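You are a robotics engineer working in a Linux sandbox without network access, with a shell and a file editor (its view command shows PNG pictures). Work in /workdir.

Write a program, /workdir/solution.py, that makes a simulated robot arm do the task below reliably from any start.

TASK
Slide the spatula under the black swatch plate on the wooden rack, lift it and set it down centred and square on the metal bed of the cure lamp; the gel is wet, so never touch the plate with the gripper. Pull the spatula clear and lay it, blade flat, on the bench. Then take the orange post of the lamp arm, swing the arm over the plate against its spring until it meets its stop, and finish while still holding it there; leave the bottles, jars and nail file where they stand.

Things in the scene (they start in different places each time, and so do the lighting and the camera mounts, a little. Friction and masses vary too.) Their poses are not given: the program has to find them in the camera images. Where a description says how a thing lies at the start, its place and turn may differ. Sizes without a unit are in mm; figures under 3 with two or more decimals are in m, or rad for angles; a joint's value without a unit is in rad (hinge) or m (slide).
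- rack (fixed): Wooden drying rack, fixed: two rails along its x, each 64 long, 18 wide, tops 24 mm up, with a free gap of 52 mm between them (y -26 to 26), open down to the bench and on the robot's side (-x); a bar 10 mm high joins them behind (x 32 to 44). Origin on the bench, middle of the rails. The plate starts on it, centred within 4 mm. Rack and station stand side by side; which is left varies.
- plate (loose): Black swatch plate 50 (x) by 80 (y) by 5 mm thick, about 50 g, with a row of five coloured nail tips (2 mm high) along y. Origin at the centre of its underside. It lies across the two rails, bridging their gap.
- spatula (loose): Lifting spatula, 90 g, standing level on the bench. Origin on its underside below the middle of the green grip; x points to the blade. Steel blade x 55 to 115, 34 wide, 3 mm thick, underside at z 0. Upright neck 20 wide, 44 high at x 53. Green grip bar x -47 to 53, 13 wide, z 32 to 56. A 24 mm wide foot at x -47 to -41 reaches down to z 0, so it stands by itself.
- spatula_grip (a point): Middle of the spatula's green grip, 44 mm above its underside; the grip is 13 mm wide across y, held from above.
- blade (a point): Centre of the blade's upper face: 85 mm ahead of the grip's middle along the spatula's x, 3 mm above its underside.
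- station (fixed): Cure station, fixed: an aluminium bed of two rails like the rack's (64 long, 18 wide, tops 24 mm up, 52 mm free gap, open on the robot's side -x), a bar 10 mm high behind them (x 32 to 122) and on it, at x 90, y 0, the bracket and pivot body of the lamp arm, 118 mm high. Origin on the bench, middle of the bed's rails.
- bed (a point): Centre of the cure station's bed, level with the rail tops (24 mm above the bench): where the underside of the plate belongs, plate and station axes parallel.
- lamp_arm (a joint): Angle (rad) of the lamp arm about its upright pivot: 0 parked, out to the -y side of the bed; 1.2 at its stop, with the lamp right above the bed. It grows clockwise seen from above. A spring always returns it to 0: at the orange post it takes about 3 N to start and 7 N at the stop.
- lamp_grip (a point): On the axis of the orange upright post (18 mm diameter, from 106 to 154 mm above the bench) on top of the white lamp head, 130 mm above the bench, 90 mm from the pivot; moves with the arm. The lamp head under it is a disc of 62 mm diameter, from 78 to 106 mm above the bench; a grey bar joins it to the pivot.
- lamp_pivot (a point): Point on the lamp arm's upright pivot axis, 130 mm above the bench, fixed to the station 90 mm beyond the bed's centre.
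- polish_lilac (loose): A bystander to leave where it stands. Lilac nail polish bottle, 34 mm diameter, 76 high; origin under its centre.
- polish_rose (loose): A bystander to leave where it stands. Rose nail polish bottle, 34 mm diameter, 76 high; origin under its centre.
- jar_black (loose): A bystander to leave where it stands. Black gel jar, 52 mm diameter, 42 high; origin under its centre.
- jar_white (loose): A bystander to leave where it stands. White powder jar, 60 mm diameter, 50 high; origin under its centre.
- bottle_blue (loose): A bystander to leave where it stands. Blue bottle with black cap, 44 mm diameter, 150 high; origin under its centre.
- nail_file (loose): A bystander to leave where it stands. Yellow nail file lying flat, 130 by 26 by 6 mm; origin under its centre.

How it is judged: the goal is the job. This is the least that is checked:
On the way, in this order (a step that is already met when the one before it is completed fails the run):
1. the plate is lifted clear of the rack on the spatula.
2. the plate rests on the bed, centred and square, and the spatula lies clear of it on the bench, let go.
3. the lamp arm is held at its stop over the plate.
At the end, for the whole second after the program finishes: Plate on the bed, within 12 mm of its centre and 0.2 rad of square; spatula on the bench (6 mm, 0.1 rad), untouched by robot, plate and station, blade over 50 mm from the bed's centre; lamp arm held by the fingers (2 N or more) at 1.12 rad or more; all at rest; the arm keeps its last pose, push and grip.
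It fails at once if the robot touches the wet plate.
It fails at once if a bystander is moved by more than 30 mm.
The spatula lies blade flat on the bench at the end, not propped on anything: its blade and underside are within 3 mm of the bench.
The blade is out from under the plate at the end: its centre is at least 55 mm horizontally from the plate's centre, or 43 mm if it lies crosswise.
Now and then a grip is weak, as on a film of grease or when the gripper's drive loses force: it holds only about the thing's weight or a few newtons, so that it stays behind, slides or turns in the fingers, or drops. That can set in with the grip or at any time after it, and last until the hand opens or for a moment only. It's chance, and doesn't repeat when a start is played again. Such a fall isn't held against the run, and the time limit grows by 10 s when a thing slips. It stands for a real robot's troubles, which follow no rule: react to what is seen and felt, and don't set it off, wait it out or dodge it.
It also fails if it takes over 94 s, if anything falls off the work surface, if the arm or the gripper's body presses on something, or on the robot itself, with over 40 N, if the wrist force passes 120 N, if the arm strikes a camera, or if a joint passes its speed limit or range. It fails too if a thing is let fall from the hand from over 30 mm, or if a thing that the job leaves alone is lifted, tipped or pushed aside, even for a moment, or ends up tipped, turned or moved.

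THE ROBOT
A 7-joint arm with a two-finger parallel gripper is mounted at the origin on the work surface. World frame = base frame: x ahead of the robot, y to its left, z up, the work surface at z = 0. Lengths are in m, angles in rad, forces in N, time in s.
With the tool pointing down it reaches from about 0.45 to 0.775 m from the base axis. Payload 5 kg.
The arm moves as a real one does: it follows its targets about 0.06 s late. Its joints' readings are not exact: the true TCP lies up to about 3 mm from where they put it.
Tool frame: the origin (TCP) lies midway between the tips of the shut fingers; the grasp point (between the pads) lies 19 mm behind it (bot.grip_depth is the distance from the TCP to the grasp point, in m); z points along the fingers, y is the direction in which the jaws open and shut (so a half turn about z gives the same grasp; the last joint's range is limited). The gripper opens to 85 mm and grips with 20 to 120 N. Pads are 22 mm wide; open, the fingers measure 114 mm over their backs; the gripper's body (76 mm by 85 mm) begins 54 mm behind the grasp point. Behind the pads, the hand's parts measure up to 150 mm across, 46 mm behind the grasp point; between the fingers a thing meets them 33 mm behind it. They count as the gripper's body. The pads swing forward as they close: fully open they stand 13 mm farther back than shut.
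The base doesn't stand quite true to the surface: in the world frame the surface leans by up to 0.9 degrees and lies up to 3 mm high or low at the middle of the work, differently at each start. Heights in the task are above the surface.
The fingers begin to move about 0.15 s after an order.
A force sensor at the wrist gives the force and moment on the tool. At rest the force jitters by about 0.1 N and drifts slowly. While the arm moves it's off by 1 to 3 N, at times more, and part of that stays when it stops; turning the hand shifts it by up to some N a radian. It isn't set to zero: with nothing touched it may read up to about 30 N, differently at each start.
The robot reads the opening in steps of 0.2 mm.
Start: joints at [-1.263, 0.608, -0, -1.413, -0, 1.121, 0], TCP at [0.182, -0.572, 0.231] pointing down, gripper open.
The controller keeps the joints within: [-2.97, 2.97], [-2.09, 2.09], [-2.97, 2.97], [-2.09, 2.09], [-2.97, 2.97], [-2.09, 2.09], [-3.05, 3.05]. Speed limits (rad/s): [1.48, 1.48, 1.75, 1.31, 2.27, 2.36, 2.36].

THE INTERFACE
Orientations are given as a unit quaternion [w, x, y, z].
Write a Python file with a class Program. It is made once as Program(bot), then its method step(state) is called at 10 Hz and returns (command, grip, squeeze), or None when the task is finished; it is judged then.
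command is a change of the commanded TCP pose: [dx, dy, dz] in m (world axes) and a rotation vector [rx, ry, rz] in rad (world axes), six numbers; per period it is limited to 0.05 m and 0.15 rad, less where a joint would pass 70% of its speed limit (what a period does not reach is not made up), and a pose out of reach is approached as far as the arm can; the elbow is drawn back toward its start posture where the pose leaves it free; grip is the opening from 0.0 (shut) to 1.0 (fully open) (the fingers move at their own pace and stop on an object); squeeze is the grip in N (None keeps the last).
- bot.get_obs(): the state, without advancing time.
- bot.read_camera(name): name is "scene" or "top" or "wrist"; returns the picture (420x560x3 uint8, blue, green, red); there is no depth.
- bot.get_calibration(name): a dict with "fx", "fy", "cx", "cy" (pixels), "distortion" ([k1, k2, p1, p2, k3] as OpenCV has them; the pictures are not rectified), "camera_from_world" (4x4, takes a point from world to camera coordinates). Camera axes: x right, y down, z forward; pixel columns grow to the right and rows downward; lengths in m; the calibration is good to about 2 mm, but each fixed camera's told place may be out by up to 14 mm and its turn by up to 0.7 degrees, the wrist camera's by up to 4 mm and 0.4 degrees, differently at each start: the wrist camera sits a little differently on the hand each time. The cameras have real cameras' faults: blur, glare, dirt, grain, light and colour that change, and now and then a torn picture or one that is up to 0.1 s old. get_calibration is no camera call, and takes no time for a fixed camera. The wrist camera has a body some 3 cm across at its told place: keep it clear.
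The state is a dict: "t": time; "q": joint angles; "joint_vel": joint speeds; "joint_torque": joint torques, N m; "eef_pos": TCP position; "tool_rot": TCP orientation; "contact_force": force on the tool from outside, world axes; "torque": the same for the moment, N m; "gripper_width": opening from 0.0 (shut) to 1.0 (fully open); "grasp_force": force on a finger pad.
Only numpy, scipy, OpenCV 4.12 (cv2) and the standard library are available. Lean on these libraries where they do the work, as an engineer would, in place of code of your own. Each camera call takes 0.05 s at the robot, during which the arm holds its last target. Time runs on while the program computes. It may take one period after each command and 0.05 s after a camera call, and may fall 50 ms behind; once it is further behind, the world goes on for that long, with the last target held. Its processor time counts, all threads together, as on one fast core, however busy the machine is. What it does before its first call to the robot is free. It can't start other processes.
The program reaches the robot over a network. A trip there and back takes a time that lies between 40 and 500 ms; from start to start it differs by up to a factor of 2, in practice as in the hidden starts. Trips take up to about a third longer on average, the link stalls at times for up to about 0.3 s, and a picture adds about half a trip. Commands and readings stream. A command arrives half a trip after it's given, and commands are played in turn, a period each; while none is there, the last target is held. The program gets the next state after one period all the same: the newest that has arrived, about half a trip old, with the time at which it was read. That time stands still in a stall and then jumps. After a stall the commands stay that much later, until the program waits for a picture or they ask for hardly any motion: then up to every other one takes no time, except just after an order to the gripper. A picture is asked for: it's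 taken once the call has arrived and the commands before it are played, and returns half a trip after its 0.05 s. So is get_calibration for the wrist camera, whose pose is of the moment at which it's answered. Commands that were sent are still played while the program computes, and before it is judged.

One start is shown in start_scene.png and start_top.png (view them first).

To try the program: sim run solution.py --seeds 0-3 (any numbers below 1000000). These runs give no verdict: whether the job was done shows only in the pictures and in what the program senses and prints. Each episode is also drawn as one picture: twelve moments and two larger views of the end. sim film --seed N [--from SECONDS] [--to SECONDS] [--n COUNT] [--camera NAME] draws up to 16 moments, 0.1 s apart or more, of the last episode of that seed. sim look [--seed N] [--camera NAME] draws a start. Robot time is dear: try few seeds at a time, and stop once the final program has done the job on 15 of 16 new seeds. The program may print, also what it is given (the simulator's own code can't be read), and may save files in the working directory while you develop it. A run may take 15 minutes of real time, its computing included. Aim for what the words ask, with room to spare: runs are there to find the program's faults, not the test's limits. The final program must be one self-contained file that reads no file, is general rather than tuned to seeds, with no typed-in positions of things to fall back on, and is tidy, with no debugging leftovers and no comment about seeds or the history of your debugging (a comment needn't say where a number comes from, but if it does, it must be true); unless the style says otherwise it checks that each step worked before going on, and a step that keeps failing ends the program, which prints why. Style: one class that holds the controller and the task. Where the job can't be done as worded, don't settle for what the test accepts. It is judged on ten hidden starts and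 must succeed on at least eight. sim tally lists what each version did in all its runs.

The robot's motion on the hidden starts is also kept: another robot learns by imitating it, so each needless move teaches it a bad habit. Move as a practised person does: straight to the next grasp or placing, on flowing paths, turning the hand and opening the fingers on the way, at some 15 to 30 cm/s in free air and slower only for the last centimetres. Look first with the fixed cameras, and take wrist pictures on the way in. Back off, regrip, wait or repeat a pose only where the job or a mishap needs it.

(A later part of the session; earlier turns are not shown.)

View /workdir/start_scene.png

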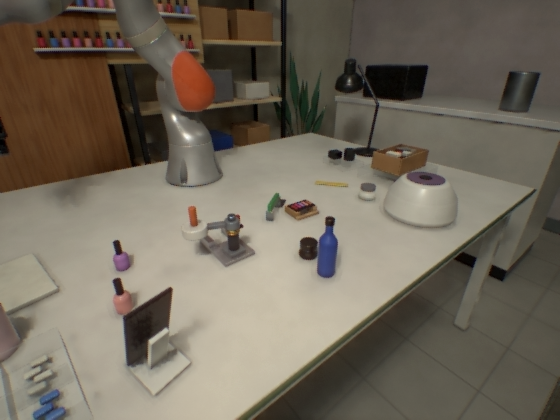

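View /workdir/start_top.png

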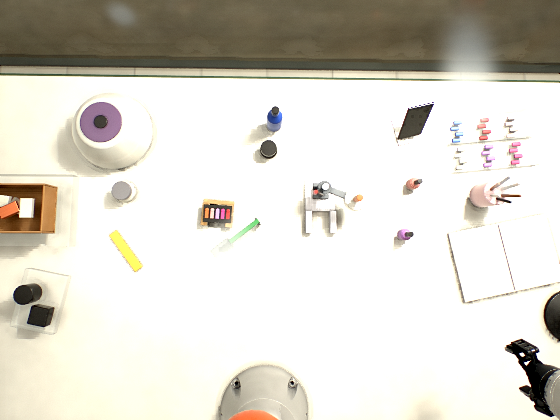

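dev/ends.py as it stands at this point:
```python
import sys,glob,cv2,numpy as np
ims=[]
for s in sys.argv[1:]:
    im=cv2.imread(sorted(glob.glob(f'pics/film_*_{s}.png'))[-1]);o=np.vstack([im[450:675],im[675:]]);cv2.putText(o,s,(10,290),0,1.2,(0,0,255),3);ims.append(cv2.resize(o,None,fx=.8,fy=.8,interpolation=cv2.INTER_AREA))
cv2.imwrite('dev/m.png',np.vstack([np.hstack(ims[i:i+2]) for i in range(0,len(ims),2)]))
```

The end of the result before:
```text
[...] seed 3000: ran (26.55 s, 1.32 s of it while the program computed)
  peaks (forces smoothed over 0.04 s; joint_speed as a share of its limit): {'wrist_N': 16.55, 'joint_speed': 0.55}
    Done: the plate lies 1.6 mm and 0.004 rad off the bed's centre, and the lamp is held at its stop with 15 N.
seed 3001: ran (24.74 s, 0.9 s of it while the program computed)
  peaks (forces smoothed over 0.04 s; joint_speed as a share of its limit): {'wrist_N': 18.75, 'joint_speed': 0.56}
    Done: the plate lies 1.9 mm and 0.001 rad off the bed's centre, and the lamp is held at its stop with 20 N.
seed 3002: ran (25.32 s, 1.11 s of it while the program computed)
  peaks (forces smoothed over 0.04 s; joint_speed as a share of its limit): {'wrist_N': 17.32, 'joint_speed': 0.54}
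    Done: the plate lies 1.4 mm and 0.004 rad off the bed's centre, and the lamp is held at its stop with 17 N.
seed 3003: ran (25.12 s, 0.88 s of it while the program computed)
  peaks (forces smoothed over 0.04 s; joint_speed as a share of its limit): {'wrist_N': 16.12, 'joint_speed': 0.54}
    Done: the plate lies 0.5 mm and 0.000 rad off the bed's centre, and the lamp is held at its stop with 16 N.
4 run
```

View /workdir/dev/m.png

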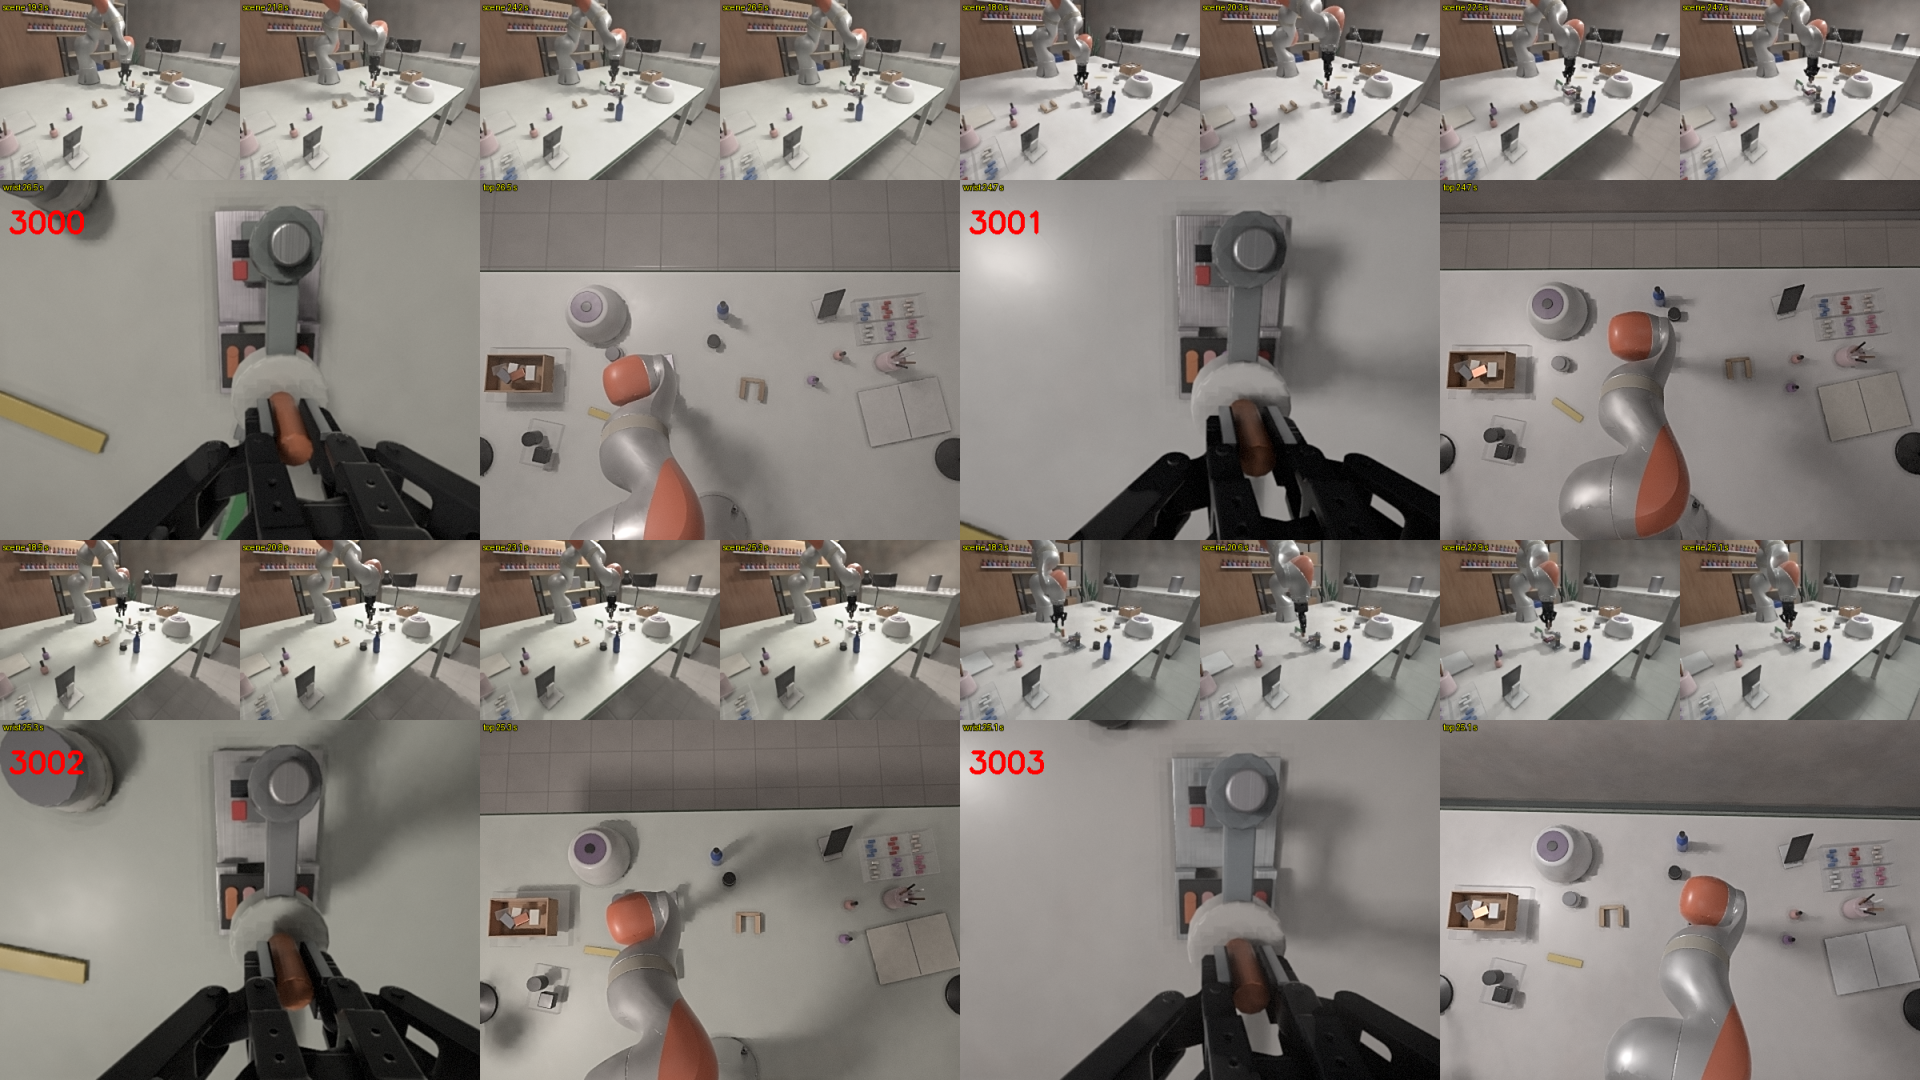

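```bash
cd /workdir; sim run solution.py --seeds 3004-3007 | tee -a dev/final.txt | grep -v "drawn\|printed"; python3 dev/ends.py 3004 3005 3006 3007
```

View /workdir/dev/m.png

```text
seed 3004: ran (31.94 s, 1.32 s of it while the program computed)
  peaks (forces smoothed over 0.04 s; joint_speed as a share of its limit): {'wrist_N': 11.9, 'joint_speed': 0.55}
    6.7 s: the grip has gone weak
    Done: the plate lies 0.4 mm and 0.002 rad off the bed's centre, and the lamp is held at its stop with 12 N.
seed 3005: ran (34.75 s, 2.0 s of it while the program computed)
  peaks (forces smoothed over 0.04 s; joint_speed as a share of its limit): {'wrist_N': 15.75, 'joint_speed': 0.55}
    Done: the plate lies 1.6 mm and 0.001 rad off the bed's centre, and the lamp is held at its stop with 15 N.
seed 3006: ran (42.82 s, 2.81 s of it while the program computed)
  peaks (forces smoothed over 0.04 s; joint_speed as a share of its limit): {'wrist_N': 15.98, 'joint_speed': 0.61}
    17.1 s: the spatula has slipped in the fingers
    Done: the plate lies 1.1 mm and 0.001 rad off the bed's centre, and the lamp is held at its stop with 15 N.
seed 3007: ran (25.09 s, 1.32 s of it while the program computed)
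  peaks (forces smoothed over 0.04 s; joint_speed as a share of its limit): {'wrist_N': 13.71, 'joint_speed': 0.54}
    Done: the plate lies 0.7 mm and 0.001 rad off the bed's centre, and the lamp is held at its stop with 13 N.
4 run
```

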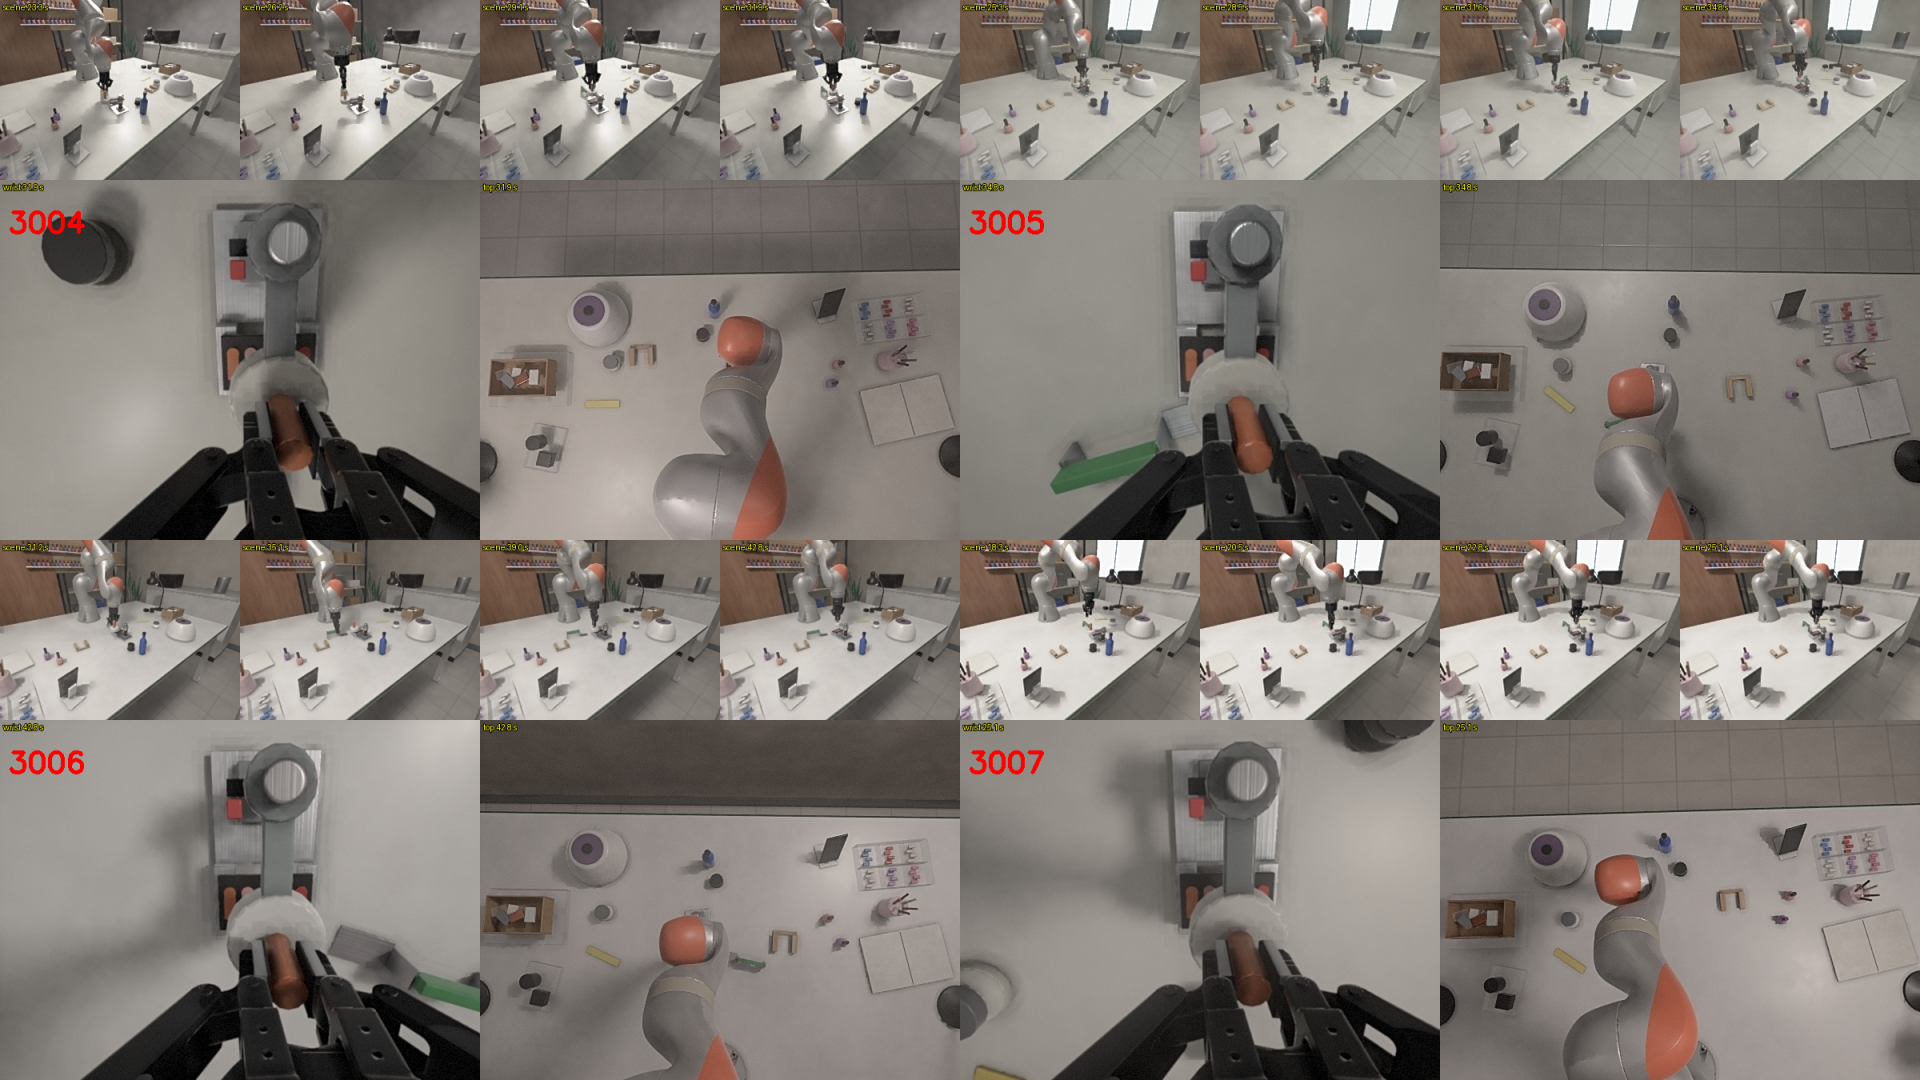

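```bash
cd /workdir; sim film --seed 3005 --from 4 --to 30 --n 16 --camera wrist; sim film --seed 3006 --from 5 --to 37 --n 16 --camera wrist; sim tally | tail -1
```

View /workdir/pics/part_7_3005.png

View /workdir/pics/part_8_3006.png

```text
picture: /workdir/pics/part_7_3005.png
picture: /workdir/pics/part_8_3006.png
version 22, solution.py as it stands: 8 runs, on seeds 3000-3007; peak wrist force 19 N, highest fall 2 mm, largest shift of a thing to be left alone 0 mm
```

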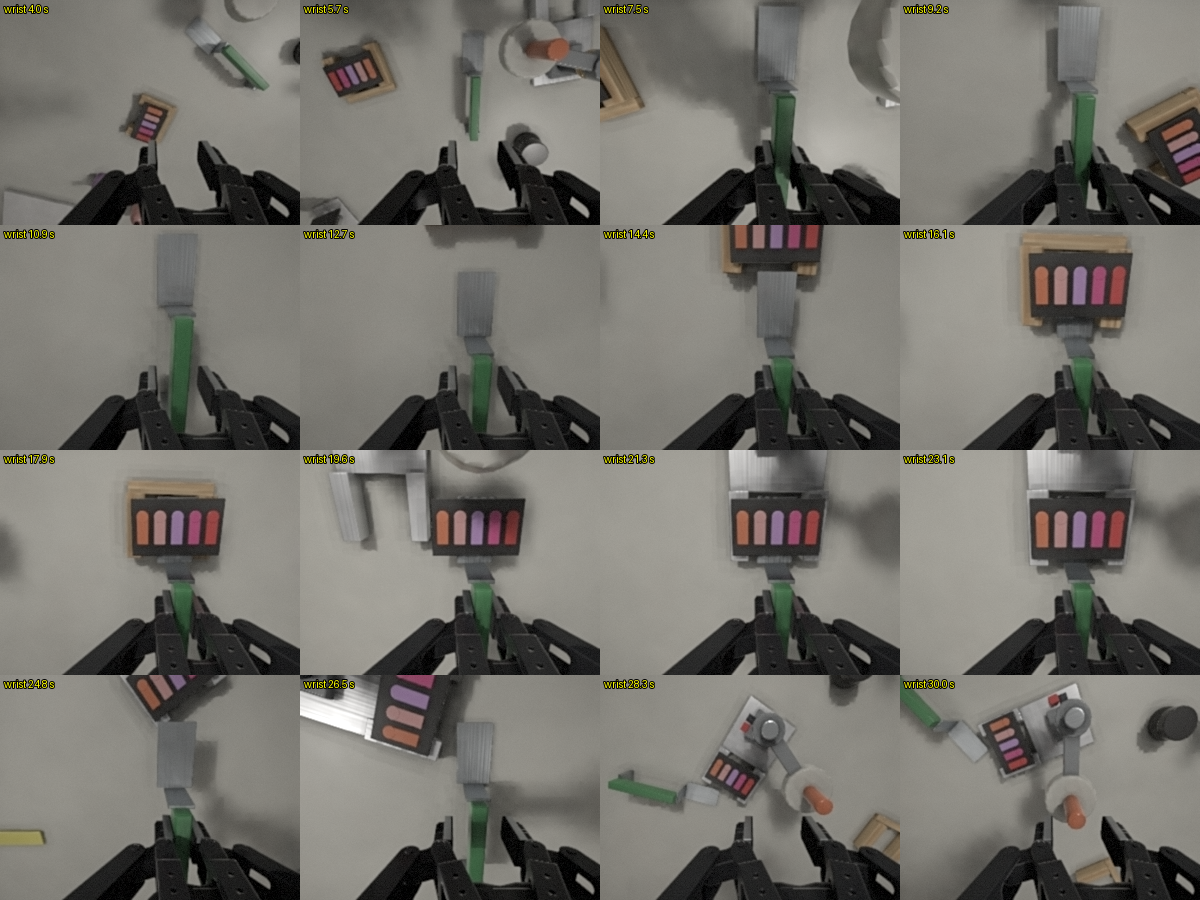

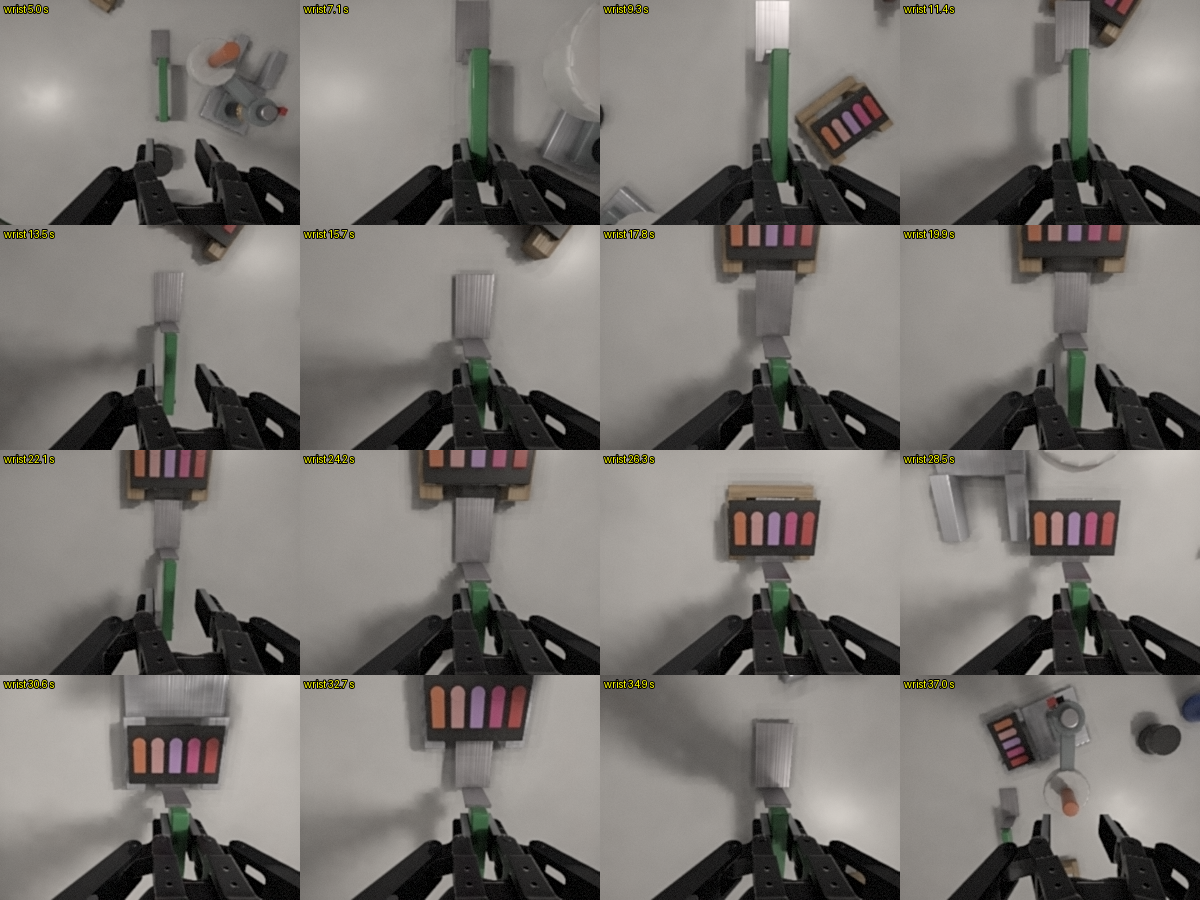

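```bash
cd /workdir; sim run solution.py --seeds 3008-3011 | tee -a dev/final.txt | grep -v "drawn\|printed"; python3 dev/ends.py 3008 3009 3010 3011
```

View /workdir/dev/m.png

```text
seed 3008: ran (25.77 s, 1.41 s of it while the program computed)
  peaks (forces smoothed over 0.04 s; joint_speed as a share of its limit): {'wrist_N': 11.04, 'joint_speed': 0.57}
    Done: the plate lies 1.9 mm and 0.003 rad off the bed's centre, and the lamp is held at its stop with 10 N.
seed 3009: ran (27.75 s, 0.96 s of it while the program computed)
  peaks (forces smoothed over 0.04 s; joint_speed as a share of its limit): {'wrist_N': 19.23, 'joint_speed': 0.56}
    Done: the plate lies 2.2 mm and 0.008 rad off the bed's centre, and the lamp is held at its stop with 12 N.
seed 3010: ran (26.15 s, 0.92 s of it while the program computed)
  peaks (forces smoothed over 0.04 s; joint_speed as a share of its limit): {'wrist_N': 17.23, 'joint_speed': 0.56}
    Done: the plate lies 0.9 mm and 0.006 rad off the bed's centre, and the lamp is held at its stop with 17 N.
seed 3011: ran (26.91 s, 0.95 s of it while the program computed)
  peaks (forces smoothed over 0.04 s; joint_speed as a share of its limit): {'wrist_N': 12.26, 'joint_speed': 0.6}
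    Done: the plate lies 2.5 mm and 0.008 rad off the bed's centre, and the lamp is held at its stop with 11 N.
4 run
```

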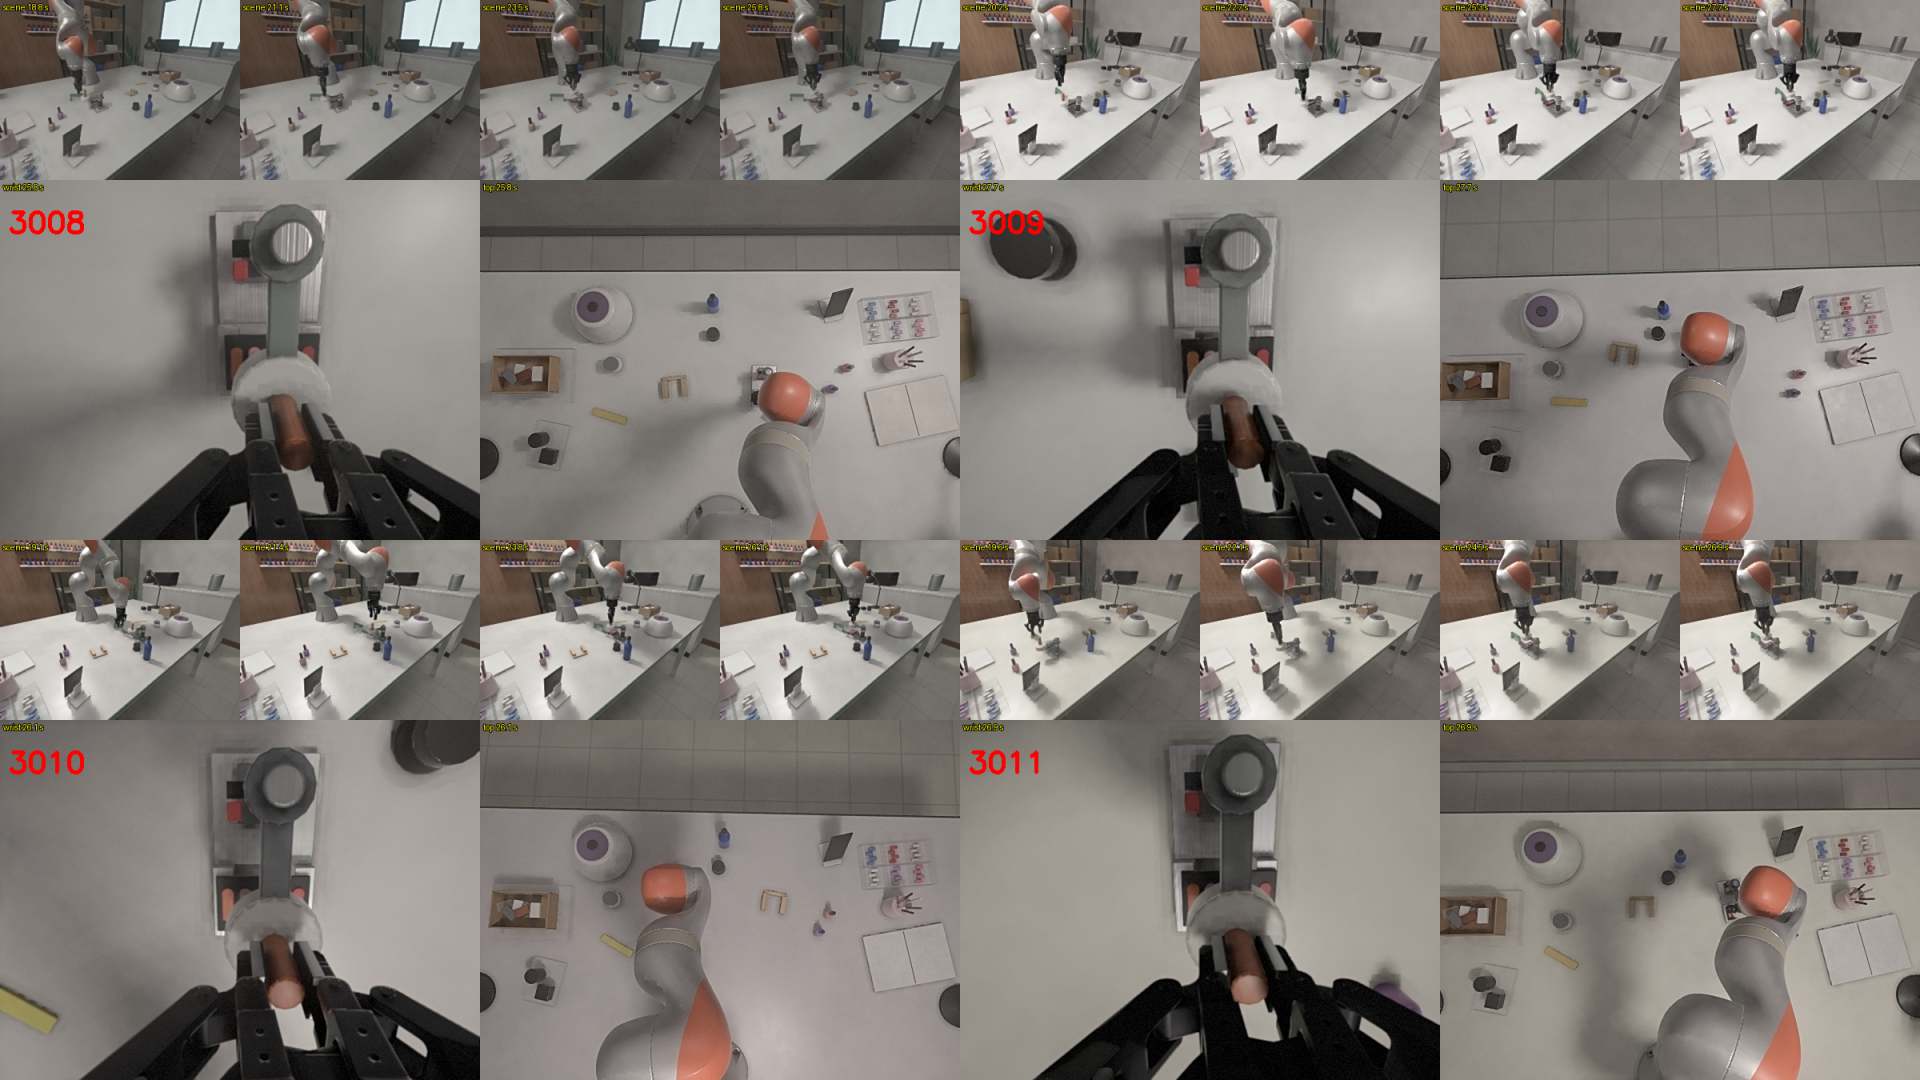

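```bash
cd /workdir; sim run solution.py --seeds 3012-3015 | tee -a dev/final.txt | grep -v "drawn\|printed"; python3 dev/ends.py 3012 3013 3014 3015; sim tally; md5sum solution.py; wc -l solution.py; grep -n "open(\|pickle\|seed" solution.py
```

View /workdir/dev/m.png

```text
seed 3012: ran (29.42 s, 1.1 s of it while the program computed)
  peaks (forces smoothed over 0.04 s; joint_speed as a share of its limit): {'wrist_N': 16.34, 'joint_speed': 0.53}
    15.0 s: the spatula has slipped in the fingers
    Done: the plate lies 1.5 mm and 0.003 rad off the bed's centre, and the lamp is held at its stop with 16 N.
seed 3013: ran (42.28 s, 2.9 s of it while the program computed)
  peaks (forces smoothed over 0.04 s; joint_speed as a share of its limit): {'wrist_N': 69.15, 'joint_speed': 0.7}
    15.5 s: the hand has bumped into something
    Done: the plate lies 1.7 mm and 0.002 rad off the bed's centre, and the lamp is held at its stop with 13 N.
seed 3014: ran (27.62 s, 1.68 s of it while the program computed)
  peaks (forces smoothed over 0.04 s; joint_speed as a share of its limit): {'wrist_N': 14.96, 'joint_speed': 0.53}
    Done: the plate lies 0.8 mm and 0.003 rad off the bed's centre, and the lamp is held at its stop with 15 N.
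seed 3015: ran (47.33 s, 3.59 s of it while the program computed)
  peaks (forces smoothed over 0.04 s; joint_speed as a share of its limit): {'wrist_N': 16.31, 'joint_speed': 0.62}
    7.1 s: the grip has gone weak
    23.6 s: the spatula has slipped in the fingers
    Done: the plate lies 1.8 mm and 0.002 rad off the bed's centre, and the lamp is held at its stop with 15 N.
4 run
versions 1-10: 15 runs
version 11, dev/traced.py: 1 runs, on seeds 6; peak wrist force 121 N, highest fall 7 mm, largest shift of a thing to be left alone 0 mm
version 12, dev/traced.py: 1 runs, on seeds 7; peak wrist force 14 N, highest fall 14 mm, largest shift of a thing to be left alone 0 mm
version 13, dev/traced.py: 1 runs, on seeds 8; peak wrist force 13 N, highest fall 0 mm, largest shift of a thing to be left alone 0 mm
version 14, dev/traced.py: 1 runs, on seeds 9; peak wrist force 68 N, highest fall 6 mm, largest shift of a thing to be left alone 0 mm
version 15, dev/traced.py: 1 runs, on seeds 10; peak wrist force 25 N, highest fall 0 mm, largest shift of a thing to be left alone 0 mm
version 16, dev/traced.py: 1 runs, on seeds 6; peak wrist force 84 N, highest fall 5 mm, largest shift of a thing to be left alone 0 mm
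version 17, solution.py: 8 runs, on seeds 1000-1007; peak wrist force 19 N, highest fall 4 mm, largest shift of a thing to be left alone 0 mm
version 18, dev/traced.py: 1 runs, on seeds 1005; peak wrist force 15 N, highest fall 4 mm, largest shift of a thing to be left alone 0 mm
version 19, solution.py: 8 runs, on seeds 2000-2007; peak wrist force 24 N, highest fall 2 mm, largest shift of a thing to be left alone 0 mm
version 20, dev/traced.py: 2 runs, on seeds 69,78; peak wrist force 19 N, highest fall 2 mm, largest shift of a thing to be left alone 0 mm
version 21, dev/traced.py: 1 runs, on seeds 69; peak wrist force 14 N, highest fall 4 mm, largest shift of a thing to be left alone 0 mm
version 22, solution.py as it stands: 16 runs, on seeds 3000-3015; peak wrist force 69 N, highest fall 2 mm, largest shift of a thing to be left alone 0 mm
6e34d1fcab2fb34aba8d81772243d491  solution.py
1088 solution.py
```

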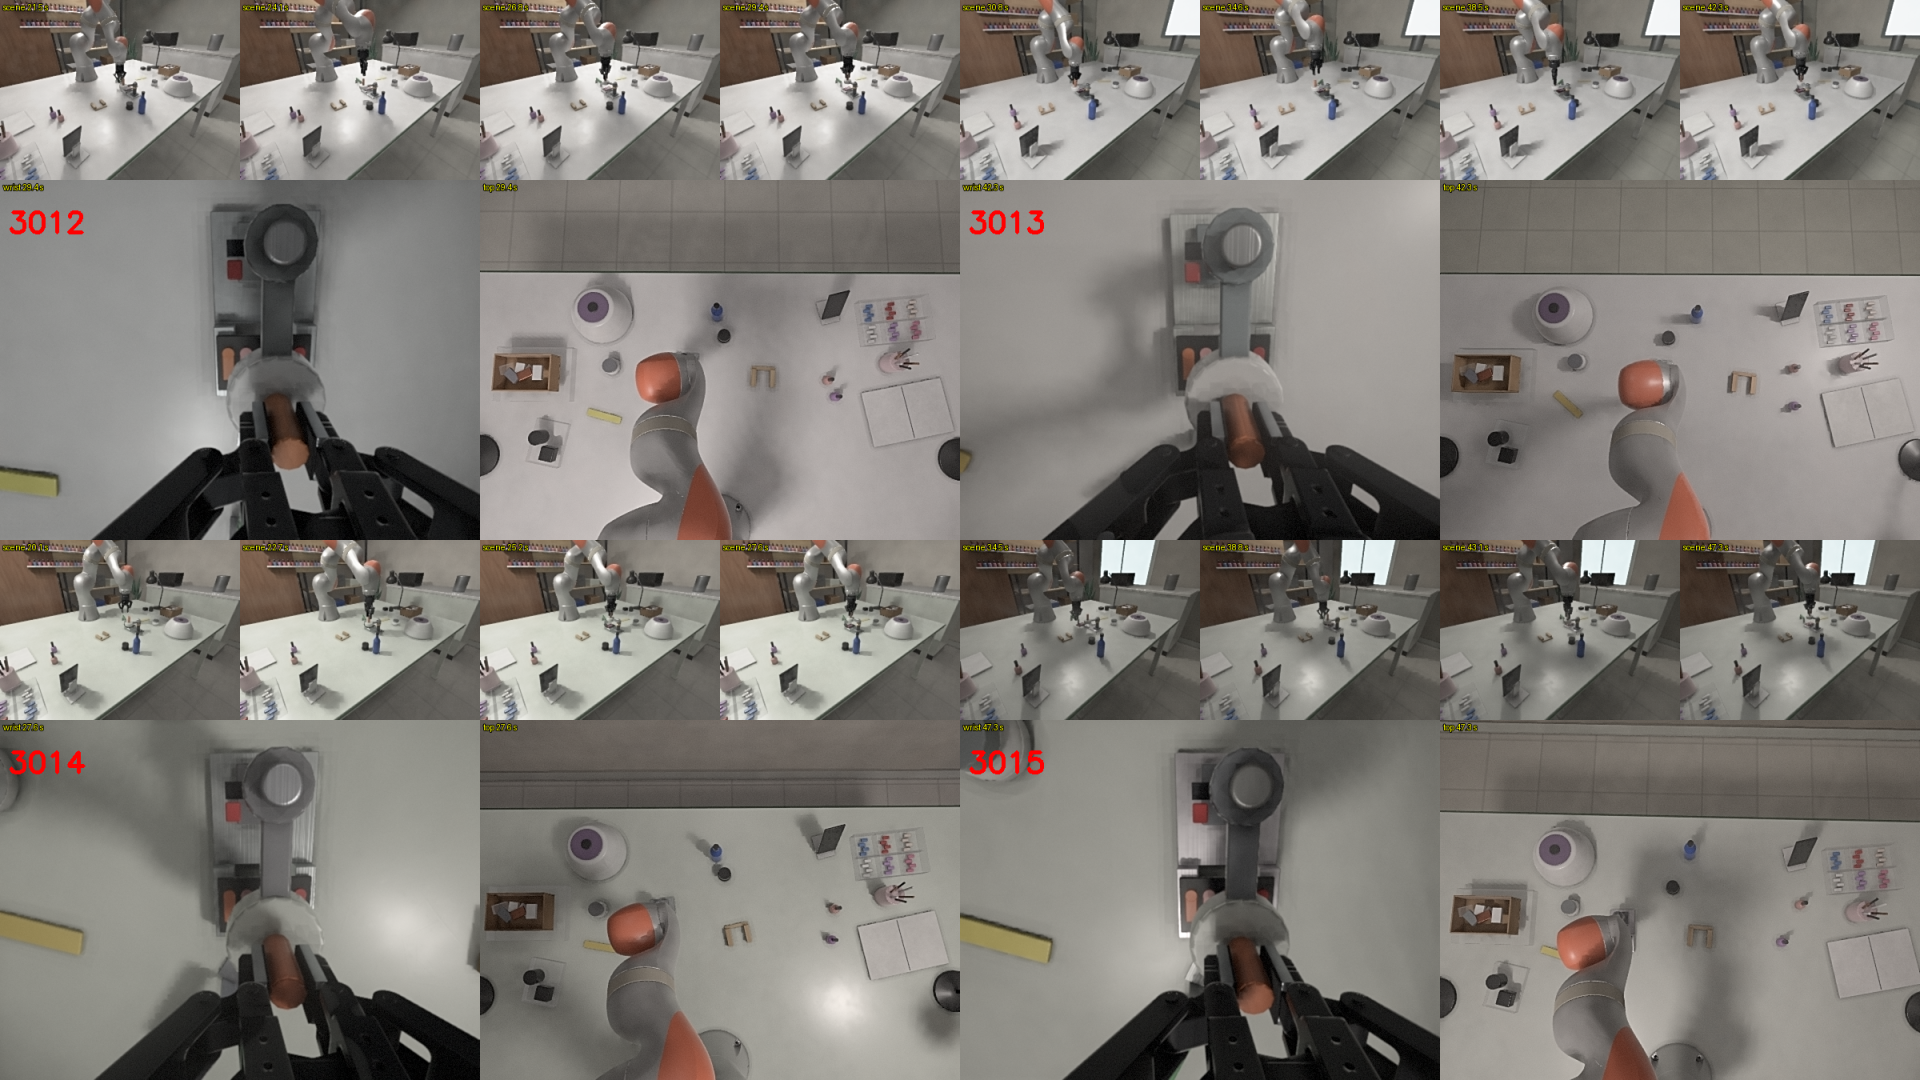

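```bash
cd /workdir; sim film --seed 3013 --from 5 --to 20 --n 16 --camera wrist; sim film --seed 3013 --from 13.6 --to 16.6 --n 16 --camera scene; sim film --seed 3012 --from 10 --to 17.5 --n 16 --camera wrist; sim film --seed 3015 --from 5 --to 27.5 --n 16 --camera wrist
```

View /workdir/pics/part_9_3013.png

View /workdir/pics/part_10_3013.png

View /workdir/pics/part_11_3012.png

View /workdir/pics/part_12_3015.png

```text
picture: /workdir/pics/part_9_3013.png
picture: /workdir/pics/part_10_3013.png
picture: /workdir/pics/part_11_3012.png
picture: /workdir/pics/part_12_3015.png
```

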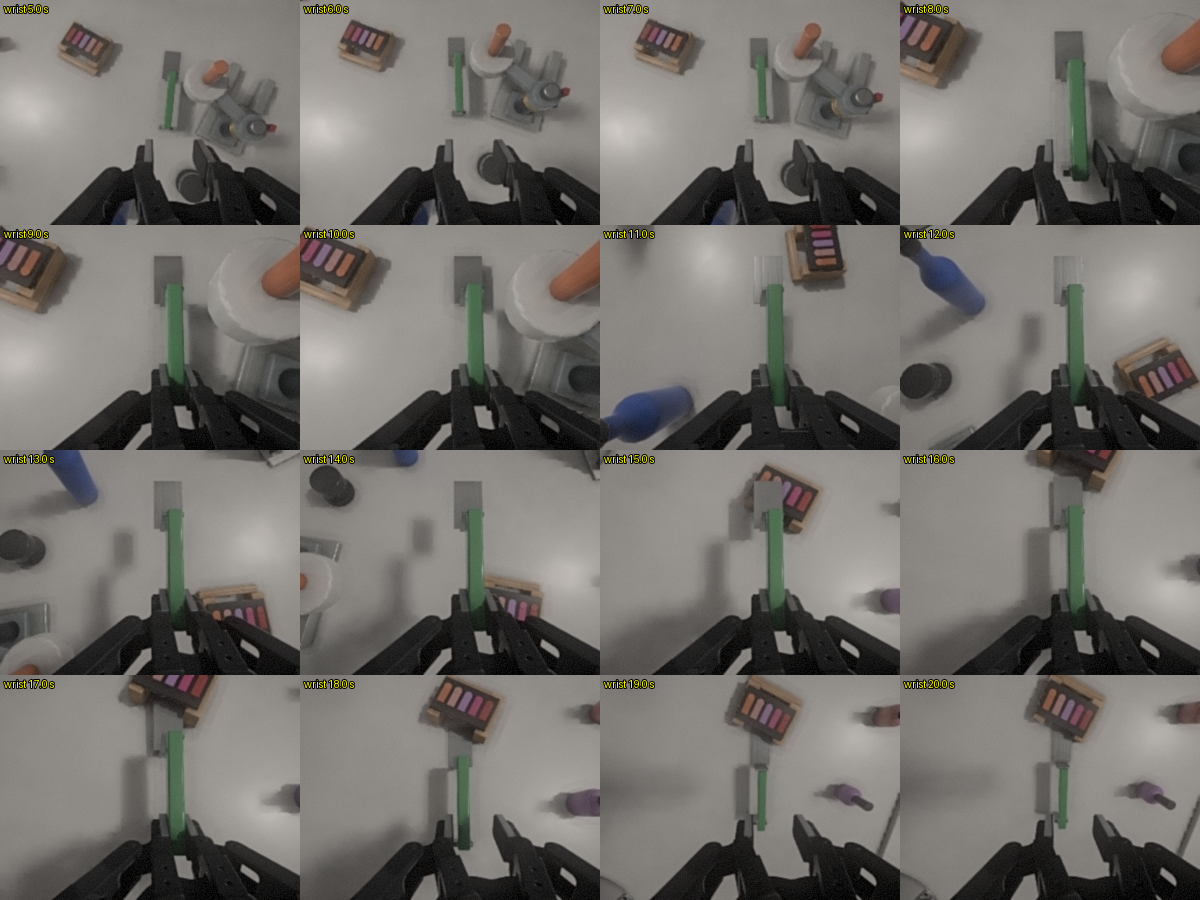

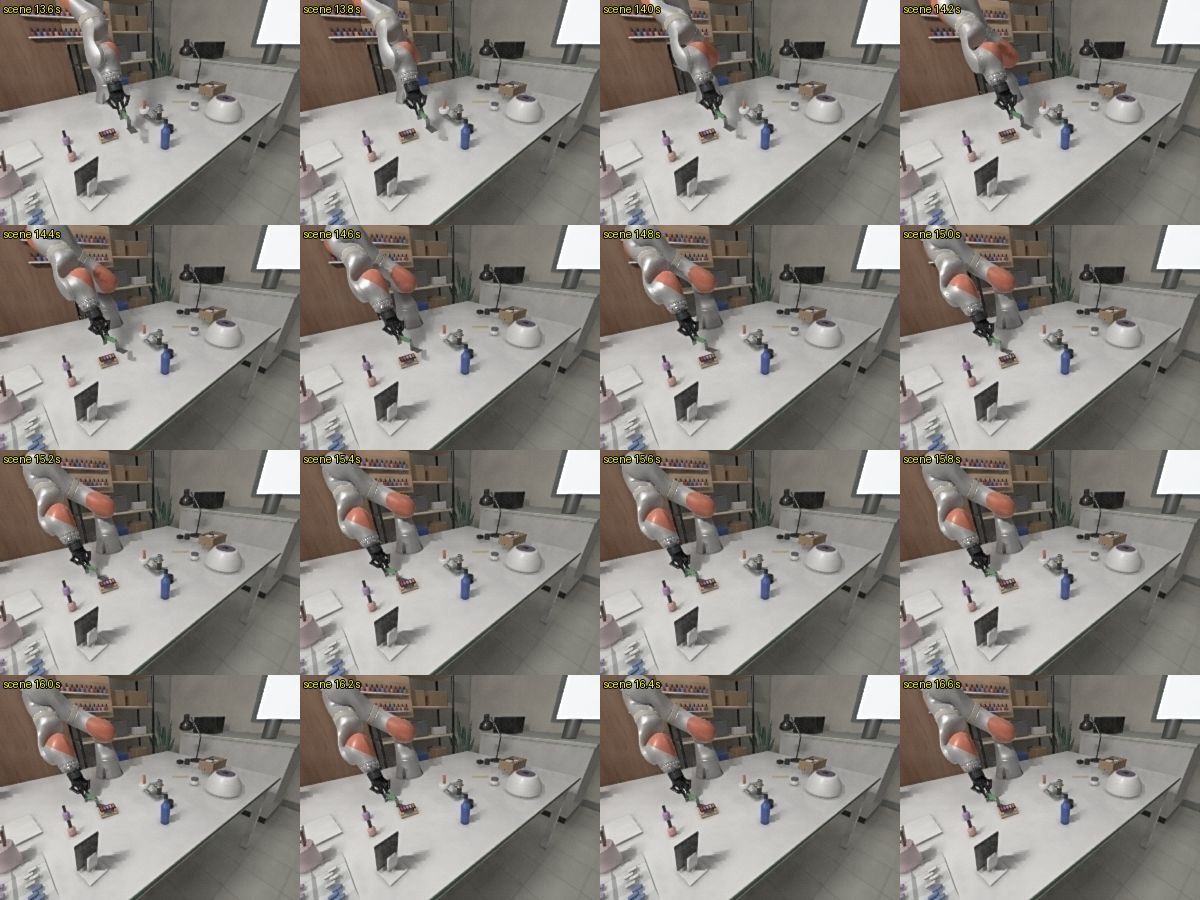

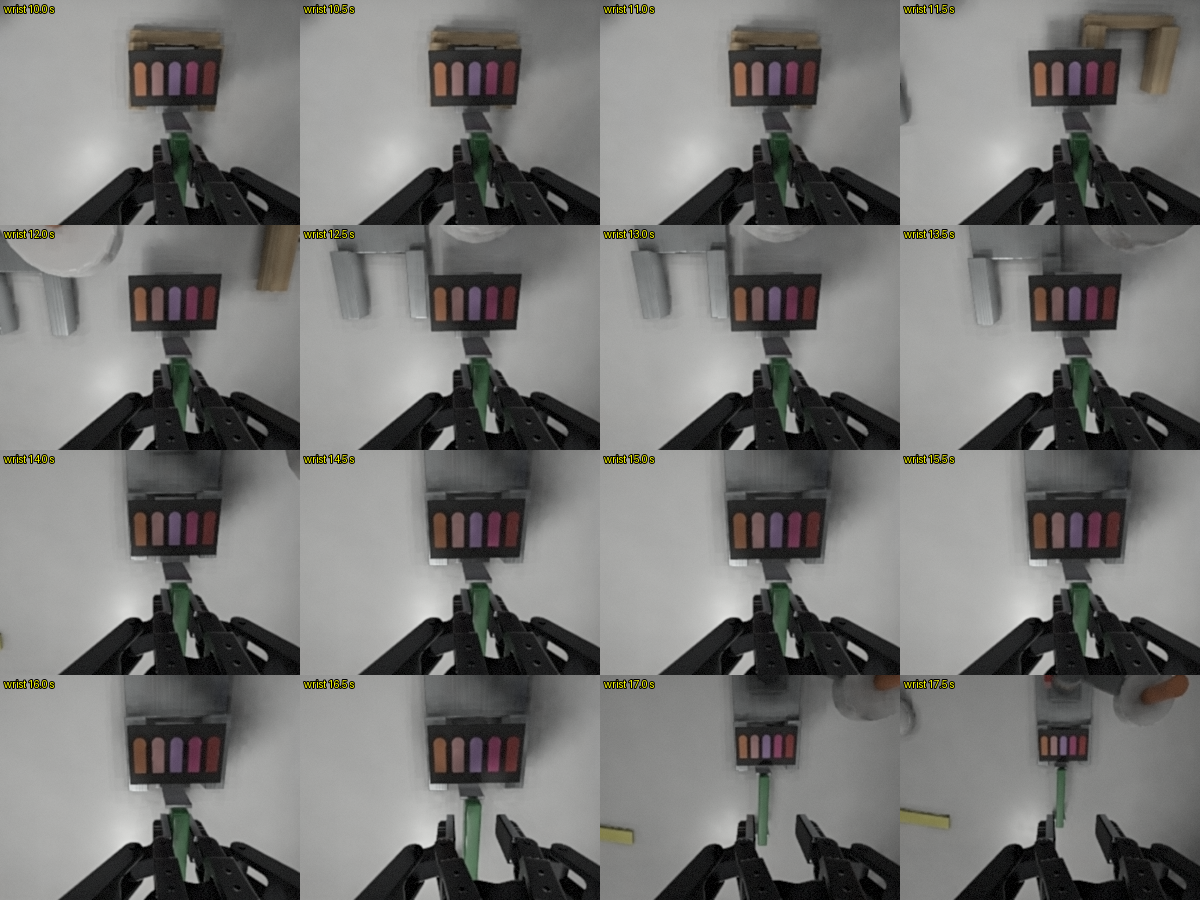

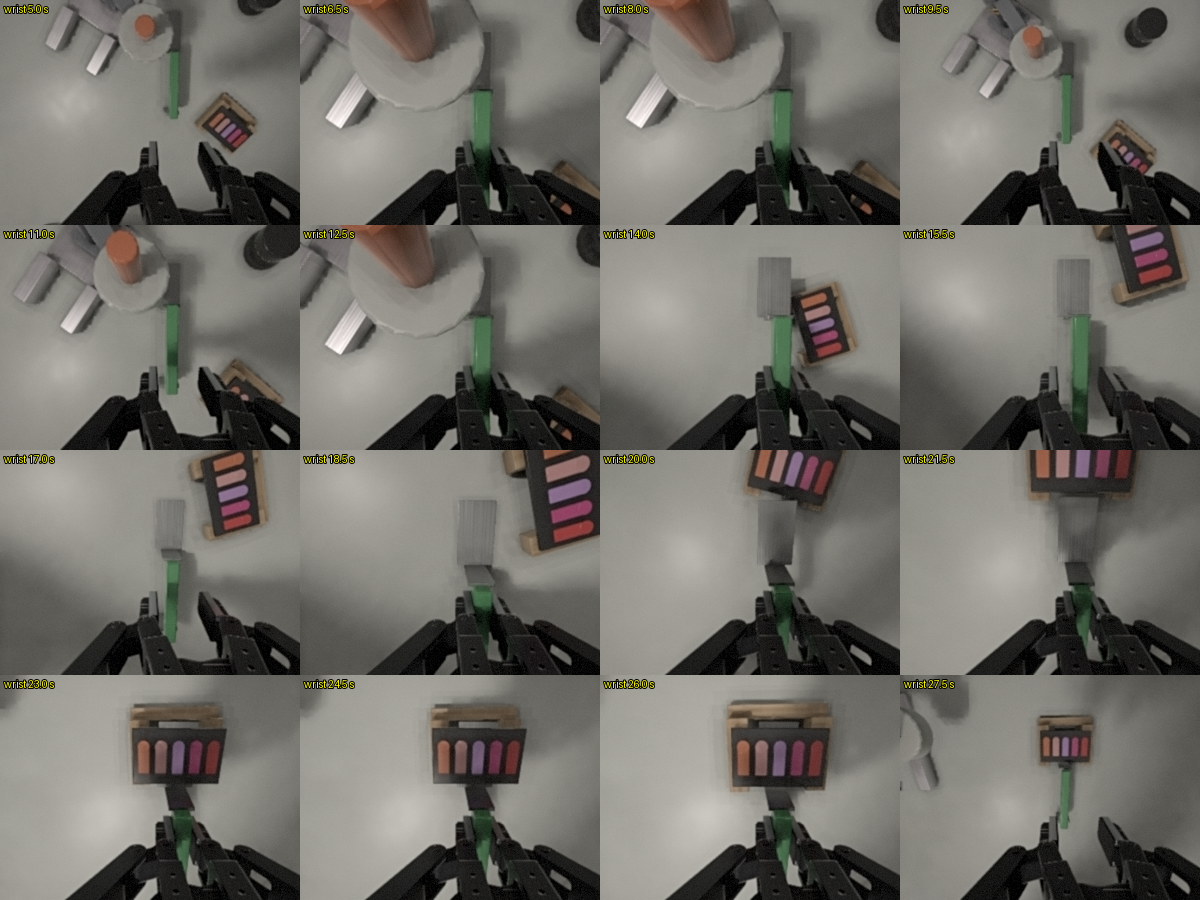

